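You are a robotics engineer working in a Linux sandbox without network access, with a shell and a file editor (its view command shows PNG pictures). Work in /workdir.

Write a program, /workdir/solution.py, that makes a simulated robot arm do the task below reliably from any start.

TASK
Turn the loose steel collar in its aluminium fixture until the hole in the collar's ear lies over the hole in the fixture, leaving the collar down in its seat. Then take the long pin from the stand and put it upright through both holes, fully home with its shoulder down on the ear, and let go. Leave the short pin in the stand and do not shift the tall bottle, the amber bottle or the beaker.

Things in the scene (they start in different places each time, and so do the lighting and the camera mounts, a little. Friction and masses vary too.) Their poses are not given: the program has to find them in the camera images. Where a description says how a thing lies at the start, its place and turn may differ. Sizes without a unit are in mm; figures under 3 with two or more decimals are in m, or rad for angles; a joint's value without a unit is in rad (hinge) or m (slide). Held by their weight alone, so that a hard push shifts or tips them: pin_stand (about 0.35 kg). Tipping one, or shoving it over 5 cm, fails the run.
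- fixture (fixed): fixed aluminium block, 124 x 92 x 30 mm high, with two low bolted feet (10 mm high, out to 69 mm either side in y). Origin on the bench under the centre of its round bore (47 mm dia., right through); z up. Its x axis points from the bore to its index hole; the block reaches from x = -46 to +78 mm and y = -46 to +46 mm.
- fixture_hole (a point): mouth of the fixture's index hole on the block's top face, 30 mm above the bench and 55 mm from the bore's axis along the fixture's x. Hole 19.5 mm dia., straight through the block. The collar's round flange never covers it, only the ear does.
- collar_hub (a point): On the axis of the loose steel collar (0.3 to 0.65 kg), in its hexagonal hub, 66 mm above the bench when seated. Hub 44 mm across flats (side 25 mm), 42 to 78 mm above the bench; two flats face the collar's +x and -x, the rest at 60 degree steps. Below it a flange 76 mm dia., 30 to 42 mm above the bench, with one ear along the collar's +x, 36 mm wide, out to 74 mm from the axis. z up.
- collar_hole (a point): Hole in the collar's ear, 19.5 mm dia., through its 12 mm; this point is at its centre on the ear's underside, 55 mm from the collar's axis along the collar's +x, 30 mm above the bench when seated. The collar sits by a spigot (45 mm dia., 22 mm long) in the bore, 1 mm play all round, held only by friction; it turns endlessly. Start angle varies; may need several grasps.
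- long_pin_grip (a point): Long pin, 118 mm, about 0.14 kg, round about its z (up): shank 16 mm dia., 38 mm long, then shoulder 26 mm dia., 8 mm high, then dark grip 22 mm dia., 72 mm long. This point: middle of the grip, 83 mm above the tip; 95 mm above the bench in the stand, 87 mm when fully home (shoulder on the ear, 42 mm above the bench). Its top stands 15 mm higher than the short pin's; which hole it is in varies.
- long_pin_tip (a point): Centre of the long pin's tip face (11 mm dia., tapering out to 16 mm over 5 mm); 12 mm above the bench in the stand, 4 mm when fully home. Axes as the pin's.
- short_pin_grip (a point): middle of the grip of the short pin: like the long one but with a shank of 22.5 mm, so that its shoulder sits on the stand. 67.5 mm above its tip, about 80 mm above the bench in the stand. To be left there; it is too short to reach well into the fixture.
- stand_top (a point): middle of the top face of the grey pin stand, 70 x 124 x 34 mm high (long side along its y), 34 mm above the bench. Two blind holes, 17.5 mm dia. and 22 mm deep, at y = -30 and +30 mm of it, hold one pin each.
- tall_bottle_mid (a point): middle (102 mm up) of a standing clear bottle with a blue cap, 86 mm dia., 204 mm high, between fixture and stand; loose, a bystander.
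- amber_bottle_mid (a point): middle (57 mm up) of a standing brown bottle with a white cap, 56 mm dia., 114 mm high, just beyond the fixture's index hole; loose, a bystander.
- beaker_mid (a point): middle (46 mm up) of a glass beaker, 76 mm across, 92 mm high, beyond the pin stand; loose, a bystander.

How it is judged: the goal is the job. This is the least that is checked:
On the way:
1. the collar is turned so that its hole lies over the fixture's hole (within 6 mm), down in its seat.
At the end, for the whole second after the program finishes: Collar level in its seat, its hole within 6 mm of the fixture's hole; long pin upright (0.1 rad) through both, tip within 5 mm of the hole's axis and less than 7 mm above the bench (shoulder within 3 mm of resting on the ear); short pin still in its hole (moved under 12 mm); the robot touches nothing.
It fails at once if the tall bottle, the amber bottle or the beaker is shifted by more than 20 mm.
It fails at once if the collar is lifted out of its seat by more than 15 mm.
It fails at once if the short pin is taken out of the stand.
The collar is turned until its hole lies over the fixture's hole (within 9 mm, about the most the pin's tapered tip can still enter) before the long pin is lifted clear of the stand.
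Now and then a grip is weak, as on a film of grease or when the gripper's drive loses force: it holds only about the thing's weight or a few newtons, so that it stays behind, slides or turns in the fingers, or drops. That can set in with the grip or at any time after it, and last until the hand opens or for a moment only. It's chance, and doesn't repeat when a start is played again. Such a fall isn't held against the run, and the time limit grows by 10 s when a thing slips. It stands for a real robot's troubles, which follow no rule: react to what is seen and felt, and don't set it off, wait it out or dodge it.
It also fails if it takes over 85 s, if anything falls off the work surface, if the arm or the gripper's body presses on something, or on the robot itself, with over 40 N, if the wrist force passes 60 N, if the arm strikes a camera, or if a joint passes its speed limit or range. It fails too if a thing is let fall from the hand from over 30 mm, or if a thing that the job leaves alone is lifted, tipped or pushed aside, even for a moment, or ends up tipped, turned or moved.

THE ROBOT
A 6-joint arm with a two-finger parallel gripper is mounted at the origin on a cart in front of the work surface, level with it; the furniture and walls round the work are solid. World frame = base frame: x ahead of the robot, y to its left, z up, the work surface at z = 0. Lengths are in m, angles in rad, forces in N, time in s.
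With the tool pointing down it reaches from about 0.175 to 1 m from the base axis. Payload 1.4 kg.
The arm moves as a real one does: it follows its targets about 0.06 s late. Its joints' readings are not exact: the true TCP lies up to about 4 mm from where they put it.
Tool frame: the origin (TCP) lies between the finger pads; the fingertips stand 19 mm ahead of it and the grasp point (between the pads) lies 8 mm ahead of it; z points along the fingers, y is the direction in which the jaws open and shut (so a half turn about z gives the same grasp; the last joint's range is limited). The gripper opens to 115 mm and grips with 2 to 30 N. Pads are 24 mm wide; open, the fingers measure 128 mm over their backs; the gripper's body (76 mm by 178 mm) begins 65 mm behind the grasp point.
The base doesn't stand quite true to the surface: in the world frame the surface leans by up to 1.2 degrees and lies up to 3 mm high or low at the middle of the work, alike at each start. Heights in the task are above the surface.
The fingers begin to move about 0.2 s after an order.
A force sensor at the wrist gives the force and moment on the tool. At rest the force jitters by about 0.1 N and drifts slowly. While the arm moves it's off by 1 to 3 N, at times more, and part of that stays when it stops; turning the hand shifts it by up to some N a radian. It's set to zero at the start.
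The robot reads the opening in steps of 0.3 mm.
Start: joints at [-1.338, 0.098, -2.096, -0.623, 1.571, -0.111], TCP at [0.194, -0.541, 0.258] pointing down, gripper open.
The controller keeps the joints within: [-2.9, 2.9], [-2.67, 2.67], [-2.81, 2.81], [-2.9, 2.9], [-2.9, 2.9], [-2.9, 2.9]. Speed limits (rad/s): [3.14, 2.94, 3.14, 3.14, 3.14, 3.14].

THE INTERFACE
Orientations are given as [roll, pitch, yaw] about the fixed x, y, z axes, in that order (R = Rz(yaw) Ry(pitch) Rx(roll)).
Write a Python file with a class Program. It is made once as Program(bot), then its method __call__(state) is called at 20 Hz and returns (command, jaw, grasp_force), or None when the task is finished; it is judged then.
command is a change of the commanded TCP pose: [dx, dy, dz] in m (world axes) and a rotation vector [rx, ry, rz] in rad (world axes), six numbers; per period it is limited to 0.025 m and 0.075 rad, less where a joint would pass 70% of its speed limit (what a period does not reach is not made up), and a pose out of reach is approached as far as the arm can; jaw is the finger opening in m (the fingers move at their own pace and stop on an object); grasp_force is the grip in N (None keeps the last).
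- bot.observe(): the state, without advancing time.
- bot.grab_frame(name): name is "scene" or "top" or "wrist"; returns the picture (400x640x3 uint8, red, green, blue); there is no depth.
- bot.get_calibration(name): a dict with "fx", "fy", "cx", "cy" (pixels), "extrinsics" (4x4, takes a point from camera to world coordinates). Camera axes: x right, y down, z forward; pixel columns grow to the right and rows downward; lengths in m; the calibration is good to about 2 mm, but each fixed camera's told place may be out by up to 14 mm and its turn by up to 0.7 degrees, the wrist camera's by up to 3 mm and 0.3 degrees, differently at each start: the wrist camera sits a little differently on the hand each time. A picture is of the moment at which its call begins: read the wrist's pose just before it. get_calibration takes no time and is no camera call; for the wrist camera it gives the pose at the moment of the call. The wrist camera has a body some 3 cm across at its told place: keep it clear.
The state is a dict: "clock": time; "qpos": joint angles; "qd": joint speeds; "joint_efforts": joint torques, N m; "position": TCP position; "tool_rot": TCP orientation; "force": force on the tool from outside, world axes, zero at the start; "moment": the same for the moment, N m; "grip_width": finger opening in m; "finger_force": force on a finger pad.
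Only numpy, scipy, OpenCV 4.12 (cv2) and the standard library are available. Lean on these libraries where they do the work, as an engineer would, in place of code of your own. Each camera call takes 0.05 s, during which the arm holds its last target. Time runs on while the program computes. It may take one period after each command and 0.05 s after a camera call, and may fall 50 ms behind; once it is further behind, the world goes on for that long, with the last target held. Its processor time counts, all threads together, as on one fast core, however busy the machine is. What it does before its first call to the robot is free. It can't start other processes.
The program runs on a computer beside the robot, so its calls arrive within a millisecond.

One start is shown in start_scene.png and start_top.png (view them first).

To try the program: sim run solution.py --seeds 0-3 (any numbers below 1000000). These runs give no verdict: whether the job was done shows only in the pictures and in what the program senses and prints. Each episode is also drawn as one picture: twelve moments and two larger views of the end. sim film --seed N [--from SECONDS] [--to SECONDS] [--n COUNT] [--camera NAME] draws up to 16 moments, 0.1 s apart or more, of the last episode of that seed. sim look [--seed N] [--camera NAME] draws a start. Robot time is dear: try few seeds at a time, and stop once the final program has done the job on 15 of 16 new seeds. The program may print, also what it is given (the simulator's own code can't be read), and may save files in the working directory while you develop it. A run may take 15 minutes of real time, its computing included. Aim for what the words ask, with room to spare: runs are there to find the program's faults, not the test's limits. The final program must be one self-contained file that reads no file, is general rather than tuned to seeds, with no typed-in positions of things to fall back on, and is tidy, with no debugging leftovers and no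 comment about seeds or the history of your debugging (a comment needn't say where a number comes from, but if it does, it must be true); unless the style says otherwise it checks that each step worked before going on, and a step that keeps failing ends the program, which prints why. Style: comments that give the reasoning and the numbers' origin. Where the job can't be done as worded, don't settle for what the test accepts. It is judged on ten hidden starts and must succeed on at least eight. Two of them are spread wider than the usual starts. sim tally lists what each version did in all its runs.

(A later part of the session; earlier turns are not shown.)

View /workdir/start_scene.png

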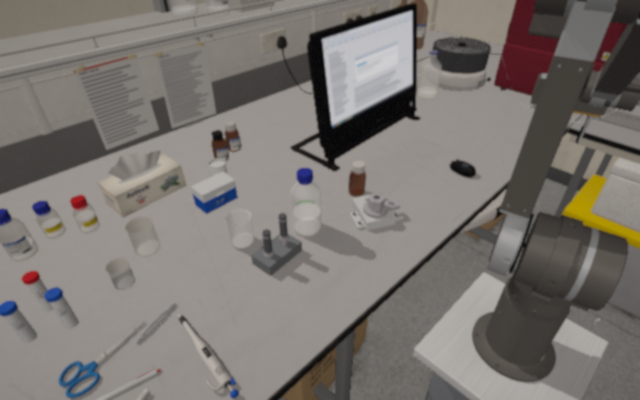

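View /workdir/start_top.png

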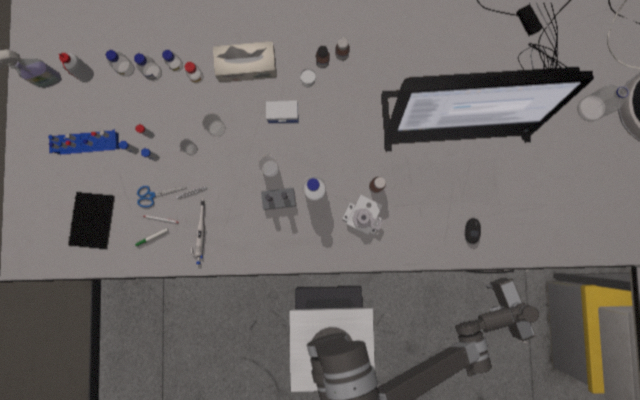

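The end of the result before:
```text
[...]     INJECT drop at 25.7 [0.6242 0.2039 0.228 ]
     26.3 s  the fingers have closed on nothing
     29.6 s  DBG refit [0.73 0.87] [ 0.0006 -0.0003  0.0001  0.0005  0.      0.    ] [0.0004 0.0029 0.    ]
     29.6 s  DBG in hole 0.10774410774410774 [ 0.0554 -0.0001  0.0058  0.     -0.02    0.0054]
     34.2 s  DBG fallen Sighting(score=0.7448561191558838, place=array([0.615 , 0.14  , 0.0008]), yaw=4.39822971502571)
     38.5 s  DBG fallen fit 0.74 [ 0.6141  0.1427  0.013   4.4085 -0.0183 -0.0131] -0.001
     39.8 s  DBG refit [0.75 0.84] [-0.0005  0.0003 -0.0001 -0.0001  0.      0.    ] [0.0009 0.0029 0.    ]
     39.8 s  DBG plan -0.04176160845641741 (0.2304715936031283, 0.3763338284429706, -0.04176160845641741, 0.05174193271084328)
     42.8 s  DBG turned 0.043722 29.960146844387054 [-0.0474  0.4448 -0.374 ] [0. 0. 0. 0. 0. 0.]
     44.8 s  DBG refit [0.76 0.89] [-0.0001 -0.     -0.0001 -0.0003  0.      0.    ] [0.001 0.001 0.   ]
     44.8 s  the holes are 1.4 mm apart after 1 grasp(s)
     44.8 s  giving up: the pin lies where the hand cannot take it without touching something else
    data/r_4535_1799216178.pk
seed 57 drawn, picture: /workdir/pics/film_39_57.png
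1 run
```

```bash
cd /workdir; python3 - <<'E'
import pickle,numpy as np
sh,log,p=pickle.load(open('data/r_586_1799216100.pk','rb'))
for st,t,j in log:
    if np.linalg.norm(st['force'])>6: print(round(st['clock'],2),st['position'].round(4),t[:3].round(4),st['force'].round(1))
E
cp solution.py dev/v2_debug.py; sed -i '/DBG/d' solution.py; awk 'length>120{print FILENAME": "FNR": "length}' solution.py; sed -n '/^# -* the job/,$p' solution.py
```

View /workdir/pics/film_38_55.png

```text
47.43 [ 0.4497 -0.3027  0.0369] [ 0.4497 -0.3027  0.0369] [-4.1  4.6 18.6]
47.48 [ 0.4513 -0.3037  0.0369] [ 0.4497 -0.3027  0.0369] [-3.2  4.9 20.6]
47.53 [ 0.4516 -0.3039  0.037 ] [ 0.4497 -0.3027  0.0369] [0.6 0.3 7.2]
63.1 [ 0.6035 -0.1806  0.0912] [ 0.6039 -0.1799  0.0912] [-1.4  1.3  5.8]
63.15 [ 0.6037 -0.1807  0.0911] [ 0.6039 -0.1799  0.0912] [-1.9  1.2  7.2]
63.2 [ 0.6038 -0.1807  0.0912] [ 0.6039 -0.1799  0.0912] [-1.9  0.8  6.7]
63.3 [ 0.6038 -0.1807  0.0912] [ 0.6039 -0.1799  0.0912] [-2.   0.9  6.8]
63.35 [ 0.6038 -0.1807  0.0911] [ 0.6039 -0.1799  0.0912] [-2.   0.8  6.8]
63.4 [ 0.6038 -0.1807  0.0911] [ 0.6039 -0.1799  0.0912] [-2.   0.8  6.9]
63.45 [ 0.6038 -0.1807  0.0911] [ 0.6039 -0.1799  0.0912] [-2.   0.9  6.8]
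solution.py: 476: 121
solution.py: 528: 123
solution.py: 576: 125
solution.py: 582: 122
solution.py: 938: 137
solution.py: 1053: 122
solution.py: 1259: 125
solution.py: 1266: 135
# ----------------------------------------------------------------------------------------------------- the job

# Three pictures from 0.59 m up cover the part of the bench in front of the robot; more are taken if need be.
SURVEY_ROUNDS = ([(0.52, -0.24), (0.52, 0.0), (0.52, 0.24)], [(0.64, 0.14), (0.63, -0.12)], [(0.50, -0.42), (0.54, 0.44)])
SURVEY_HEIGHT = 0.46
SURVEY_CENTRE, SURVEY_HALF_SIZE = np.array([0.54, 0, 0]), (0.28, 0.60)
FAR_LIMIT = 0.82     # the hand stays over the surveyed area

PASS_LEVEL = 0.140   # sideways moves keep above all but the tall bottle; the highest of the rest is a pin, 130 mm
HUB_GRASP = 0.076    # TCP height: 21 mm of the pads on the hub, the gripper's body 19 mm above the amber bottle
HUB_JAW = 0.070      # the hub is 51 mm over its corners
PIN_GRASP = 0.090    # from the tip to the TCP: the pads lie on the grip with their whole length
PIN_JAW = 0.036      # 7 mm to each side of the grip
FIRM_HOLD = np.array([0.3 * MM, 0.1 * MM, 0, 0, 0.002, 0.005])  # slack of the pin's axis between the pads
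LOOSE_HOLD = np.array([1.5 * MM, 0.5 * MM, 0, 0, 0.03, 0.03])   # the same after it has slipped
SEEN = 0.5           # support from which a fit is believed


class Failure(Exception):
    """A step keeps failing or cannot be done; this ends the program."""


class PinLost(Exception):
    """The pin is not where it should be; it has to be found and taken again."""


class Program:
    def __init__(self, bot):
        self.bot = bot
        self.state = bot.observe()
        self.target = hand_vector(tool_pose(self.state))
        self.jaw = OPEN
        # The mount's slack allows for its stated 3 mm and 0.3 degrees.
        self.mount = Part(Shape(), None, np.zeros(6), [2 * MM] * 3 + [0.004] * 3)
        self.bench = np.eye(4)
        self.obstacles = {"robot base": Obstacle(np.eye(4), 0.36, 0.10)}
        self.survey_spots, self.survey_views = [], []
        self.fixture = self.collar = self.stand = self.short_pin = None
        self.pin = None               # the long pin where it stands or lies
        self.pivot = self.held = None  # while it is held: its axis between the pads, and the pin along that axis
        self.steps = self.job()

    def __call__(self, state):
        self.state = state
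        try:
            return next(self.steps, None)
        except Failure as failure:
            self.say(f"giving up: {failure}")
            return None

    def say(self, text):
        print(f"{self.state['clock']:5.1f} s  {text}")

    def job(self):
        fixtures, stands = yield from self.survey()
        self.place_bystanders(fixtures[0], stands[0])
        fixture = yield from self.measure_fixture(fixtures)
        self.place_bystanders(fixture, stands[0])  # again: the camera's mounting error shifted them by some mm
        yield from self.align_collar()
        yield from self.measure_stand(stands)
        for _ in range(4):
            try:
                if not self.pin_is_home():
                    yield from self.take_pin()
                    yield from self.insert_pin()
                    yield from self.check_pin()
                self.say("done: the pin is home and the hand is clear")
                return
            except PinLost as reason:
                self.say(reason)
                yield from self.find_pin()
        if not self.pin_is_home():
            raise Failure("the pin was not brought home in four tries")

    # ------------------------------------------------------------------------------------------------ motion

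    def measured(self):
        return hand_vector(tool_pose(self.state))

    def command(self, v):
        if self.held and self.state["grip_width"] < 0.014:  # less than the shank's 16 mm
            raise PinLost("the fingers have closed on nothing")
        turn = Rotation.from_matrix(pose6(v)[:3, :3] @ pose6(self.target)[:3, :3].T).as_rotvec()
        change = np.r_[v[:3] - self.target[:3], turn]
        self.target = np.array(v)
        return change, self.jaw, GRIP_FORCE

    def wait(self, seconds):
        for _ in range(round(seconds / PERIOD)):
            yield self.command(self.target)

    def settle(self):
        for _ in range(12):
            yield from self.wait(PERIOD)
            if np.abs(self.state["qd"]).max() < 0.015:
                break

    def move(self, *waypoints, limit=20.0, **pace):
        """Returns False, and stays where the hand is, if the force on it changes by more than limit."""
        rest = self.state["force"]
        for v in plan_path(self.target, waypoints, **pace):
            if np.linalg.norm(self.state["force"] - rest) > limit:
                yield self.command(self.target + np.clip(self.measured() - self.target, -0.014, 0.014))
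                return False
            yield self.command(v)
        return True

    def shift(self, offset, **pace):
        return (yield from self.move(self.target + np.r_[offset, 0, 0, 0], **pace))

    def arrive(self, goal):
        """Takes up what is left between the goal and the measured pose (sag, friction in the joints)."""
        for _ in range(3):
            yield from self.settle()
            self.target = self.measured()
            error = goal - self.target
            if np.linalg.norm(error[:3]) < MM and np.linalg.norm(error[3:]) < 0.005:
                break
            yield from self.move(goal, accel=0.3, limit=6.0)

    def set_jaw(self, width):
        """Orders the fingers and waits until they have stopped; they set off 0.2 s late."""
        self.jaw = width
        yield from self.wait(0.3)
        for _ in range(20):
            before = self.state["grip_width"]
            yield from self.wait(0.1)
            if abs(self.state["grip_width"] - before) < 0.4 * MM:
                break

    def give_way(self, rest, dead_band):
        """A step along the force on the hand, so that the stiff arm does not fight what it holds. The dead band
        covers the sensor's error while moving."""
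        force = self.state["force"] - rest
        size = max(np.linalg.norm(force), 1e-6)
        return force / size * np.clip((size - dead_band) * 0.04 * MM, 0, 0.5 * MM)

    def load_points(self):
        """Points along the held pin in the tool's frame."""
        return apply(self.held.pose(np.eye(4)), box_points(9, 9, 0, 118)) if self.held else np.zeros((0, 3))

    def clearance(self, v, jaw, ignore=(), load=np.zeros((0, 3))):
        """Least distance from the arm, the hand and a load to the obstacles, and (the fingers and load excepted)
        to the bench. Negative if a joint cannot turn that far."""
        tool = hand_pose(v)
        joints, centres, radii = arm_shape(tool)
        if np.any(np.abs(joints) > JOINT_RANGE):
            return -1.0
        solid = np.r_[centres, apply(tool, BODY_POINTS)]
        points = np.r_[solid, apply(tool, np.r_[finger_points(jaw), load])]
        radii = np.r_[radii, np.zeros(len(points) - len(radii))]
        gaps = [o.distance(points) - radii for name, o in self.obstacles.items() if name not in ignore]
        gaps += [apply(np.linalg.inv(self.bench), solid)[:, 2] - radii[:len(solid)], FAR_LIMIT - points[:, 0] - radii]
        return min(gap.min() for gap in gaps)

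    def lowest_point(self, v):
        return apply(hand_pose(v), np.r_[BODY_POINTS, finger_points(self.jaw), self.load_points()])[:, 2].min()

    def travel(self, goal, bow=(0, 0), **pace):
        """Up, across and down; across at the lowest level at which everything is passed with 20 mm to spare."""
        s = np.linspace(0, 1, 15)[:, None]
        across = self.target + s * (goal - self.target) + 4 * s * (1 - s) * np.r_[bow, np.zeros(4)]
        jaw, load = max(self.jaw, self.state["grip_width"]), self.load_points()
        level = max(PASS_LEVEL + v[2] - self.lowest_point(v) for v in across)
        for level in level + np.arange(0, 0.2, 0.03):
            a, b = (np.r_[v[:2], max(v[2], level), v[3:]] for v in (self.target, goal))
            across[:, 2] = np.linspace(a[2], b[2], len(across))
            if all(self.clearance(v, jaw, ["robot base"], load) > 0.02 for v in across):
                break
        if not (yield from self.move(a, b, goal, bow=bow, **pace)):
            raise Failure("the hand met something on its way")

    def on_bench(self, place, yaw=0.0):
        """The frame of a thing that stands on the bench under a place."""
        local = apply(np.linalg.inv(self.bench), place) * [1, 1, 0]
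        return pose(apply(self.bench, local), yaw, self.lean())

    def lean(self):
        return np.array([-self.bench[1, 2], self.bench[0, 2]])

    def look(self):
        yield from self.settle()
        self.state = self.bot.observe()
        calibration = self.bot.get_calibration("wrist")
        return View(self.bot.grab_frame("wrist"), calibration, self.state)

    def look_at(self, place, yaw, back, height):
        """A picture of a place with the TCP at a height and set back from it. The camera rides 67 mm ahead of
        the TCP, so the less the setback, the more slanted the view."""
        azimuth = np.arctan2(place[1], place[0])
        yaw = np.clip(yaw, azimuth - 2.4, azimuth + 2.2)
        v = np.r_[place[:2] - back * heading(yaw), height, yaw, self.lean()]
        self.jaw = OPEN
        while v[2] < 0.3 and self.clearance(v, OPEN) < 0.02:
            v[2] += 0.01
        yield from self.travel(v)
        return (yield from self.look())

    # ---------------------------------------------------------------------------------------- finding things

    def look_from(self, spots):
        views = []
        for x, y in spots:
            yield from self.travel(np.array([x, y, SURVEY_HEIGHT, 0, 0, 0]))
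            views.append((yield from self.look()))
        return views

    def survey_map(self, views, earlier=None):
        return EdgeMap(views, self.mount, self.on_bench(SURVEY_CENTRE), SURVEY_HALF_SIZE, 2.5 * MM, earlier)

    def close_map(self, views, place):
        return EdgeMap(views, self.mount, self.on_bench(place), (0.11, 0.11), 1.5 * MM)

    def survey(self):
        """Returns the likeliest sightings of the fixture and of the stand. The real things score above 0.5,
        clutter about 0.3."""
        for spots in SURVEY_ROUNDS:
            self.survey_spots += spots
            self.survey_views += yield from self.look_from(spots)
            edges = self.survey_map(self.survey_views)
            fixtures = find_fixture(edges)
            stands = find_stand(edges, fixtures[0].place)
            tall = find_tall_bottle(self.survey_views, self.mount, (fixtures[0].place + stands[0].place) / 2)
            if tall is not None and min(fixtures[0].score, stands[0].score) > 0.4:
                break
        return fixtures, stands

    def place_bystanders(self, fixture, stand):
        tall = find_tall_bottle(self.survey_views, self.mount, (fixture.place + stand.place) / 2)
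        if tall is None:
            raise Failure("the tall bottle is not to be seen, so no move near the bench is safe")
        amber, beaker = find_low_bystanders(self.survey_map(self.survey_views), fixture, stand, tall)
        # The bottles are taken at their full width right up to the caps.
        self.obstacles.update({"tall bottle": Obstacle(self.on_bench(tall), 0.204, 0.043),
                               "amber bottle": Obstacle(self.on_bench(amber), 0.114, 0.028),
                               "beaker": Obstacle(self.on_bench(beaker), 0.092, 0.040)})

    def measure_fixture(self, sightings):
        """Views from two heights and three turns of the hand tell the camera's mounting error from the fixture's
        place: the one turns with the hand, the other does not. Returns the sighting that proved right."""
        for sighting in sightings:
            views = []
            for turn, back, height in ((0, 0.03, 0.28), (0.8, 0.02, 0.18), (-0.8, 0.02, 0.18)):
                views.append((yield from self.look_at(sighting.place, turn, back, height)))
            _, place, yaw = find_fixture(self.close_map(views, sighting.place))[0]
            self.fixture = Part(FIXTURE, None, [*place, yaw, 0, 0], [0.02, 0.02, 0.01, 0.2, 0.015, 0.015])
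            self.collar = Part(COLLAR, self.fixture, np.zeros(6), [MM, MM, 0, 0.2, 0, 0])
            parts = [self.fixture, self.collar]
            for reaches in ((8, 6, 4), (4, 2.5, 2, 2)):
                angle, sure = find_ear(views, self.mount, self.fixture)
                self.collar.restart([0, 0, 0, angle, 0, 0])
                shares = fit(views, self.mount, parts, parts + [self.mount], reaches)
            if min(shares) > SEEN:
                break
            self.mount.restart(np.zeros(6))
        else:
            raise Failure("the fixture was not found")
        self.bench = self.fixture.pose()
        self.obstacles.update(block=Obstacle(self.bench @ pose((0.016, 0, 0)), 0.030, half_size=(0.062, 0.046)),
                              feet=Obstacle(self.bench, 0.016, half_size=(0.034, 0.069)),
                              hub=Obstacle(self.bench, 0.078, 0.026))
        if not sure:
            yield from self.measure_collar()
        return sighting

    def refit_fixture(self, views, others=()):
        """The arm's readings err differently from pose to pose, so the fixture is placed anew along with the
        collar. Returns whether both were seen."""
        self.fixture.restart(self.fixture.value, [2 * MM, 2 * MM, MM, 0.005, 0, 0])
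        shares = fit(views, self.mount, [self.fixture, self.collar], reaches=(4, 2.5, 2), others=others)
        if min(shares) < SEEN:
            self.fixture.restart(self.fixture.start)
            self.collar.restart(self.collar.start)
        return min(shares) >= SEEN

    def sight_holes(self, view, tilted):
        """Places the fixture in the picture that also shows the held pin, so that the errors of arm and camera
        cancel. With a tilted hand they reach several mm, which is 10 pixels from so near."""
        self.fixture.restart(self.fixture.value, [3 * MM, 3 * MM, 3 * MM if tilted else MM, 0, 0, 0])
< truncated lines 298-458 >
...m = self.clearance(v, PIN_JAW)
            options.append((min(room, 0.02) - 0.003 * abs(v[3] - yaw), room, spin))
        return max(options)[1:]

    def plan_grasp(self):
        """A grasp with which the pin can also be put in, or None. A lying pin has to be turned by 90 degrees; the
        hand shares that out by leaning one way to pick it up and the other way to put it in."""
        if self.pin_stands():
            grasps = self.free_grasps(self.upright_grasps(), 0.025)
        else:
            grasps = self.free_grasps(self.lying_grasps(self.pin.pose(), (45, 55, 65)), 0.015)
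        for v in grasps:
            if self.best_spin(np.linalg.inv(hand_pose(v)) @ self.pin.pose(), v[3])[0] > 0.003:
                return v
        return None

    def take_pin(self):
        grasp = self.plan_grasp()
        if grasp is None and not self.pin_stands():
            yield from self.move_pin_to_free_place()
            grasp = self.plan_grasp()
        if grasp is None:
            raise Failure("there is no room for the hand to take the pin and put it in")
        yield from self.lift_pin(grasp)

    def move_pin_to_free_place(self):
        """An upright hand needs less room than a leaning one, so it first lays the pin where there is more."""
        grasps = self.free_grasps(self.lying_grasps(self.pin.pose(), (90, 75, 105)), 0.012)
        if not grasps:
            raise Failure("the pin lies where the hand cannot take it without touching something else")
        grasp, lying = grasps[0], self.pin.pose()
        in_hand = np.linalg.inv(hand_pose(grasp)) @ lying
        spots = [(SURVEY_CENTRE + [x, y, 0], yaw) for x in np.linspace(-0.09, 0.06, 4)
                 for y in np.linspace(-0.3, 0.3, 13) for yaw in turns(360, 45)]
        now = np.arctan2(lying[1, 2], lying[0, 2])
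        for place, yaw in sorted(spots, key=lambda s: np.linalg.norm(s[0][:2] - grasp[:2]) + 0.2 * abs(wrap(s[1] - now))):
            # The pin keeps its turn about its own axis and its slope is that of a pin flat on the bench.
            pin = self.on_bench(place, yaw) @ pose((-0.059, 0, 0.014), 0, (0, LYING_PITCH))
            up = lying[:3, :3].T @ self.bench[:3, 2]
            pin = pin @ pose(yaw=np.pi - np.arctan2(up[1], up[0]))
            down = hand_vector(pin @ np.linalg.inv(in_hand))
            points = apply(pin, box_points(9, 9, 0, 118))
            if (min(o.distance(points).min() for o in self.obstacles.values()) > 0.03
                    and self.clearance(down, PIN_JAW) > 0.012
                    and self.free_grasps(self.lying_grasps(pin, [45]), 0.015, 0.015)):
                break
        else:
            raise Failure("there is no free place to lay the pin")
        self.say("the pin lies awkwardly; moving it first")
        yield from self.lift_pin(grasp)
        yield from self.travel(down + [0, 0, 0.02, 0, 0, 0], speed=0.33, accel=1.2)
        yield from self.move(down - [0, 0, 0.003, 0, 0, 0], speed=0.04, limit=4.0)
        yield from self.let_go()
        if not (yield from self.measure_fallen_pin(place)):
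            raise PinLost("the pin has not stayed where it was laid")

    def lift_pin(self, grasp):
        self.jaw = PIN_JAW
        yield from self.travel(grasp + [0, 0, 0.05, 0, 0, 0])
        yield from self.arrive(grasp + [0, 0, 0.05, 0, 0, 0])
        if (yield from self.move(grasp, accel=0.5, limit=6.0)):
            yield from self.arrive(grasp)
        elif self.state["position"][2] > grasp[2] + 0.005:
            raise PinLost("the fingers met something on their way to the pin")
        yield from self.set_jaw(0.005)
        if abs(self.state["grip_width"] - 0.022) > 2.5 * MM:
            raise PinLost("the fingers have not closed on the pin's grip")

        # The pads centre the pin and put its axis in the tool's xz plane. Its place in that plane is known from
        # where it was seen: very well for a standing pin, to a mm or so for a lying one.
        in_hand = np.linalg.inv(tool_pose(self.state)) @ self.pin.pose()
        along = ([0, 0, 0.008] - in_hand[:3, 3]) @ in_hand[:3, 2]
        x, _, z = apply(in_hand, [0, 0, along])
        axis = Part(Shape(), "tool", [x, 0, z, 0, 0, np.arctan2(in_hand[0, 2], in_hand[2, 2])], np.zeros(6))
        upright = self.pin_stands()
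        self.pivot = Part(Shape(), axis, np.zeros(6), (1 if upright else 4) * FIRM_HOLD)
        self.held = Part(LONG_PIN, self.pivot, [0, 0, -along, 0, 0, 0], [0, 0, 0.003, 0, 0, 0])
        self.measure_held((yield from self.look()))

        # The first 14 mm show whether the pin comes along, while its tip is still in the stand's 22 mm hole.
        lift = 0.014 * (self.pin.pose() if upright else self.bench)[:3, 2]
        yield from self.shift(lift, accel=0.4)
        slip = self.measure_held((yield from self.look()))
        if slip > 4 * MM or self.state["finger_force"] < 0.8 * GRIP_FORCE:
            yield from self.shift(-lift * max(1 - slip / 0.014, 0), accel=0.4, limit=5.0)
            raise PinLost("the grip on the pin is weak; it is set down again")
        yield from self.shift(lift, accel=0.6)

    def measure_held(self, view):
        """Finds the pin between the fingers; returns how far it has slipped since it was last seen."""
        free = [self.pivot, self.held]
        pivot, held, slack = self.pivot.start, self.held.value.copy(), self.pivot.slack
        before = self.held.pose(np.eye(4))[:3, 3]
        for swings in ([0], [0, -0.07, 0.07, -0.15, 0.15, -0.25, 0.25]):
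            starts = [(pivot + [0, 0, 0, 0, 0, swing], held + [0, 0, slide, 0, 0, 0])
                      for swing in swings for slide in np.arange(-0.042, 0.02, 0.003)]
            share = best_fit([view], self.mount, self.held, free, starts, [self.collar], 2, (pivot, held))
            slip = np.linalg.norm(self.held.pose(np.eye(4))[:3, 3] - before)
            if share > SEEN and (slip < 0.008 or len(swings) > 1):
                return slip
            self.pivot.slack = LOOSE_HOLD
        # The fingers still feel the pin, so the last estimate is the best there is.
        self.pivot.restart(pivot, slack)
        self.held.restart(held)
        return 0.0

    def plan_bow(self, goal):
        """A sideways bulge of the carry that keeps the pin from passing over the bystanders, where it would do
        harm if it fell, and from passing nearer the bench's front edge than need be."""
        a, b = self.target[:2], goal[:2]
        s = np.linspace(0, 1, 25)[:, None]
        side = (b - a)[::-1] * [-1, 1] / max(np.linalg.norm(b - a), 0.2)

        def cost(bow):
            track = a + s * (b - a) + 4 * s * (1 - s) * bow
            gaps = np.array([np.linalg.norm(track - o.place[:2], axis=1).min() - o.radius for o in
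                             (self.obstacles[name] for name in ("tall bottle", "amber bottle", "beaker"))])
            return (0.06 - gaps).clip(0).sum() + 0.5 * (min(a[0], b[0]) - track[:, 0].min()) + 0.2 * np.linalg.norm(bow)

        return min((k * side for k in np.linspace(-0.16, 0.16, 17)), key=cost)

    def insert_pin(self):
        """The taper finds the holes from 4 mm off. If the pin stops short, it is tried 3 mm to each side, first
        along the camera's line of sight, where one picture says least."""
        def hold_at(height, nudge=(0, 0)):
            return self.insertion_pose(self.held.pose(np.eye(4)), spin, height) + np.r_[nudge, np.zeros(4)]

        _, spin = self.best_spin(self.held.pose(np.eye(4)), self.target[3])
        high, start = hold_at(PASS_LEVEL), EAR_TOP + 0.005
        yield from self.travel(high, self.plan_bow(high), speed=0.33, accel=1.2)
        self.measure_held((yield from self.look()))
        placed = self.fixture.value.copy()
        for nudge in (np.zeros(2), *3 * MM * heading(self.target[3] + np.radians([0, 180, 90, 270])).T):
            yield from self.move(hold_at(EAR_TOP + 0.012), accel=1.0, limit=8.0)
            view = yield from self.look()
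            self.measure_held(view)
            self.sight_holes(view, np.linalg.norm(self.target[4:]) > 0.3)
            yield from self.move(hold_at(start, nudge), limit=8.0)
            yield from self.arrive(hold_at(start, nudge))
            stopped = yield from self.press_down(start - TIP_HOME)
            slip = self.measure_held((yield from self.look()))
            tip = self.tip_in_fixture(self.held)
            self.fixture.restart(placed)
            # A pin that is through the ear and into the block is better let go than drawn back in a weak grip.
            if tip[2] < (0.025 if slip > 3 * MM or not stopped else TIP_HOME + 0.007):
                yield from self.let_go()
                return
            self.say(f"the pin has stopped {(tip[2] - TIP_HOME) / MM:.0f} mm short; drawing back")
            yield from self.shift((EAR_TOP + 0.012 - tip[2]) * self.bench[:3, 2], accel=0.6, limit=40.0)
        raise Failure("the pin will not go through the holes")

    def press_down(self, depth):
        """Lowers the pin, giving way sideways as its taper finds the holes. True if it has met a firm stop (8 N)
        within 8 mm beyond the depth (the arm lags 3 mm, and sight is good to 3 mm)."""
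        rest, gone = self.state["force"], 0.0
        down = -self.bench[:3, 2]
        while gone < depth + 0.008:
            push = -(self.state["force"] - rest) @ down
            if push > 8:
                return True
            step = (1.4 * MM if gone < depth - 0.002 else 0.7 * MM) * np.clip(1.3 - push / 6, 0.2, 1)
            sideways = self.give_way(rest - push * down, 1.5)
            gone += step
            yield self.command(self.target + np.r_[sideways + step * down, 0, 0, 0])
        return False

    def let_go(self):
        """Opens the fingers and draws them straight up, clear of the pin."""
        self.held = self.pivot = None
        yield from self.set_jaw(PIN_JAW)
        yield from self.shift([0, 0, 0.06])

    def find_in_hole(self, views, parent, place, heights):
        """Looks for the pin standing in a hole, where it may lean; sets self.pin and returns True if it is there."""
        pin = Part(LONG_PIN, parent, np.zeros(6), [0.7 * MM, 0.7 * MM, 0.005 * (len(heights) > 1), 0, 0.02, 0.02])
        leans = [(0, 0), *polygon(0.04, 6), *polygon(0.08, 12)]
        starts = [[[*place[:2], height, 0, *lean]] for height in heights for lean in leans]
        share = best_fit(views, self.mount, pin, [pin], starts, [self.collar, self.short_pin], 2, starts[0])
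        if share > SEEN:
            self.pin = pin
        return share > SEEN

    def look_into(self, parent, place):
        """Two slanted views of a hole from different sides."""
        views = []
        for turn in (0, -0.9 * np.sign(self.target[3] + 1e-9)):
            views.append((yield from self.look_at(apply(parent.pose(), place), self.target[3] + turn, -0.02, 0.19)))
        return views

    def find_in_fixture(self):
        views = yield from self.look_into(self.fixture, [HOLE_X, 0, 0])
        self.collar.restart(self.collar.value)
        self.refit_fixture(views, [Part(LONG_PIN, self.fixture, [HOLE_X, 0, TIP_HOME, 0, 0, 0], np.zeros(6))])
        found = self.find_in_hole(views, self.fixture, [HOLE_X, 0], np.linspace(TIP_HOME, EAR_TOP, 7))
        angle, sure = find_ear(views, self.mount, self.fixture)
        if found and sure and abs(angle) > 0.2:
            raise Failure("the pin stands in the fixture but not through the collar's ear")
        return found

    def check_pin(self):
        if not (yield from self.find_in_fixture()) or not self.pin_is_home():
            raise PinLost("the pin is not seen to be home")

    def find_pin(self):
        """Looks in the hole that the hand was over, if any, and then over the whole bench."""
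        lost_at = self.state["position"]
        yield from self.let_go()
        stand_hole = self.short_pin.start[:3] * [0, -1, 0]
        if np.linalg.norm((apply(self.stand.pose(), stand_hole) - lost_at)[:2]) < 0.05:
            views = yield from self.look_into(self.stand, stand_hole)
            fit(views, self.mount, [self.stand, self.short_pin])
            if self.find_in_hole(views, self.stand, stand_hole, [TIP_IN_STAND]):
                return
        if np.linalg.norm((apply(self.fixture.pose(), [HOLE_X, 0, 0]) - lost_at)[:2]) < 0.08:
            if (yield from self.find_in_fixture()):
                return
        yield from self.find_fallen_pin()
        if np.linalg.norm((self.fixture.value[:3] - lost_at)[:2]) < 0.15:  # It may have struck the collar.
            yield from self.measure_collar()
            yield from self.align_collar(2.5 * MM)

    def find_fallen_pin(self):
        """Repeats the survey from the same poses, so that the bench's clutter and the arm's shadow cancel, then
        looks closely at what is new and shaped like the pin."""
        spots = sorted(self.survey_spots, key=lambda spot: spot[1], reverse=bool(self.target[1] > 0))
        edges = self.survey_map((yield from self.look_from(spots)), self.survey_map(self.survey_views))
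        yaws = turns(360, 9)
        scores = [edges.match(outline, yaw) for outline in map(lying_pin_outline, LYING_LEVELS[:2]) for yaw in yaws]
        for sighting in edges.peaks(scores, np.tile(yaws, 2), 3, 0.07):
            if (yield from self.measure_fallen_pin(sighting.place)):
                return
        raise Failure("the fallen pin was not found")

    def measure_fallen_pin(self, near):
        """Tries the pin flat on the bench, where its height and slope are known, and then on or against a part.
        Sets self.pin and returns whether it was seen."""
        views = []
        for back, height in ((0.09, 0.22), (0.0, 0.18)):
            views.append((yield from self.look_at(near, self.target[3], back, height)))
        close = self.close_map(views, near)
        options = []
        for levels, pitches, doubt in ((LYING_LEVELS[:1], [0], 1), ((28, *LYING_LEVELS[1:]), (-0.4, -0.2, 0, 0.2, 0.4), 10)):
            middle = Part(Shape(), None, np.zeros(6), [0.005, 0.005, doubt * MM, 0.1, 0, 0])
            slope = Part(Shape(), middle, np.zeros(6), [0, 0, 0, 0, 0, doubt * 0.01])
            pin, starts = Part(LONG_PIN, slope, [0, 0, -0.059, 0, 0, 0], np.zeros(6)), []
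            for level in levels:
                outline = lying_pin_outline(level)
                for _, place, yaw in close.peaks([close.match(outline, a) for a in turns(360)], turns(360), 3, 0.008):
                    starts += [([*(place + level * MM * self.bench[:3, 2]), yaw + flip, *self.lean()], [0] * 5 + [LYING_PITCH + pitch])
                               for flip in (0, np.pi) for pitch in pitches]
            others = [self.fixture, self.collar, self.stand, self.short_pin]
            options.append((best_fit(views, self.mount, pin, [middle, slope], starts, others, 4), pin))
            if options[-1][0] > 0.65:
                break
        share, self.pin = max(options, key=lambda option: option[0])
        return share > SEEN
```

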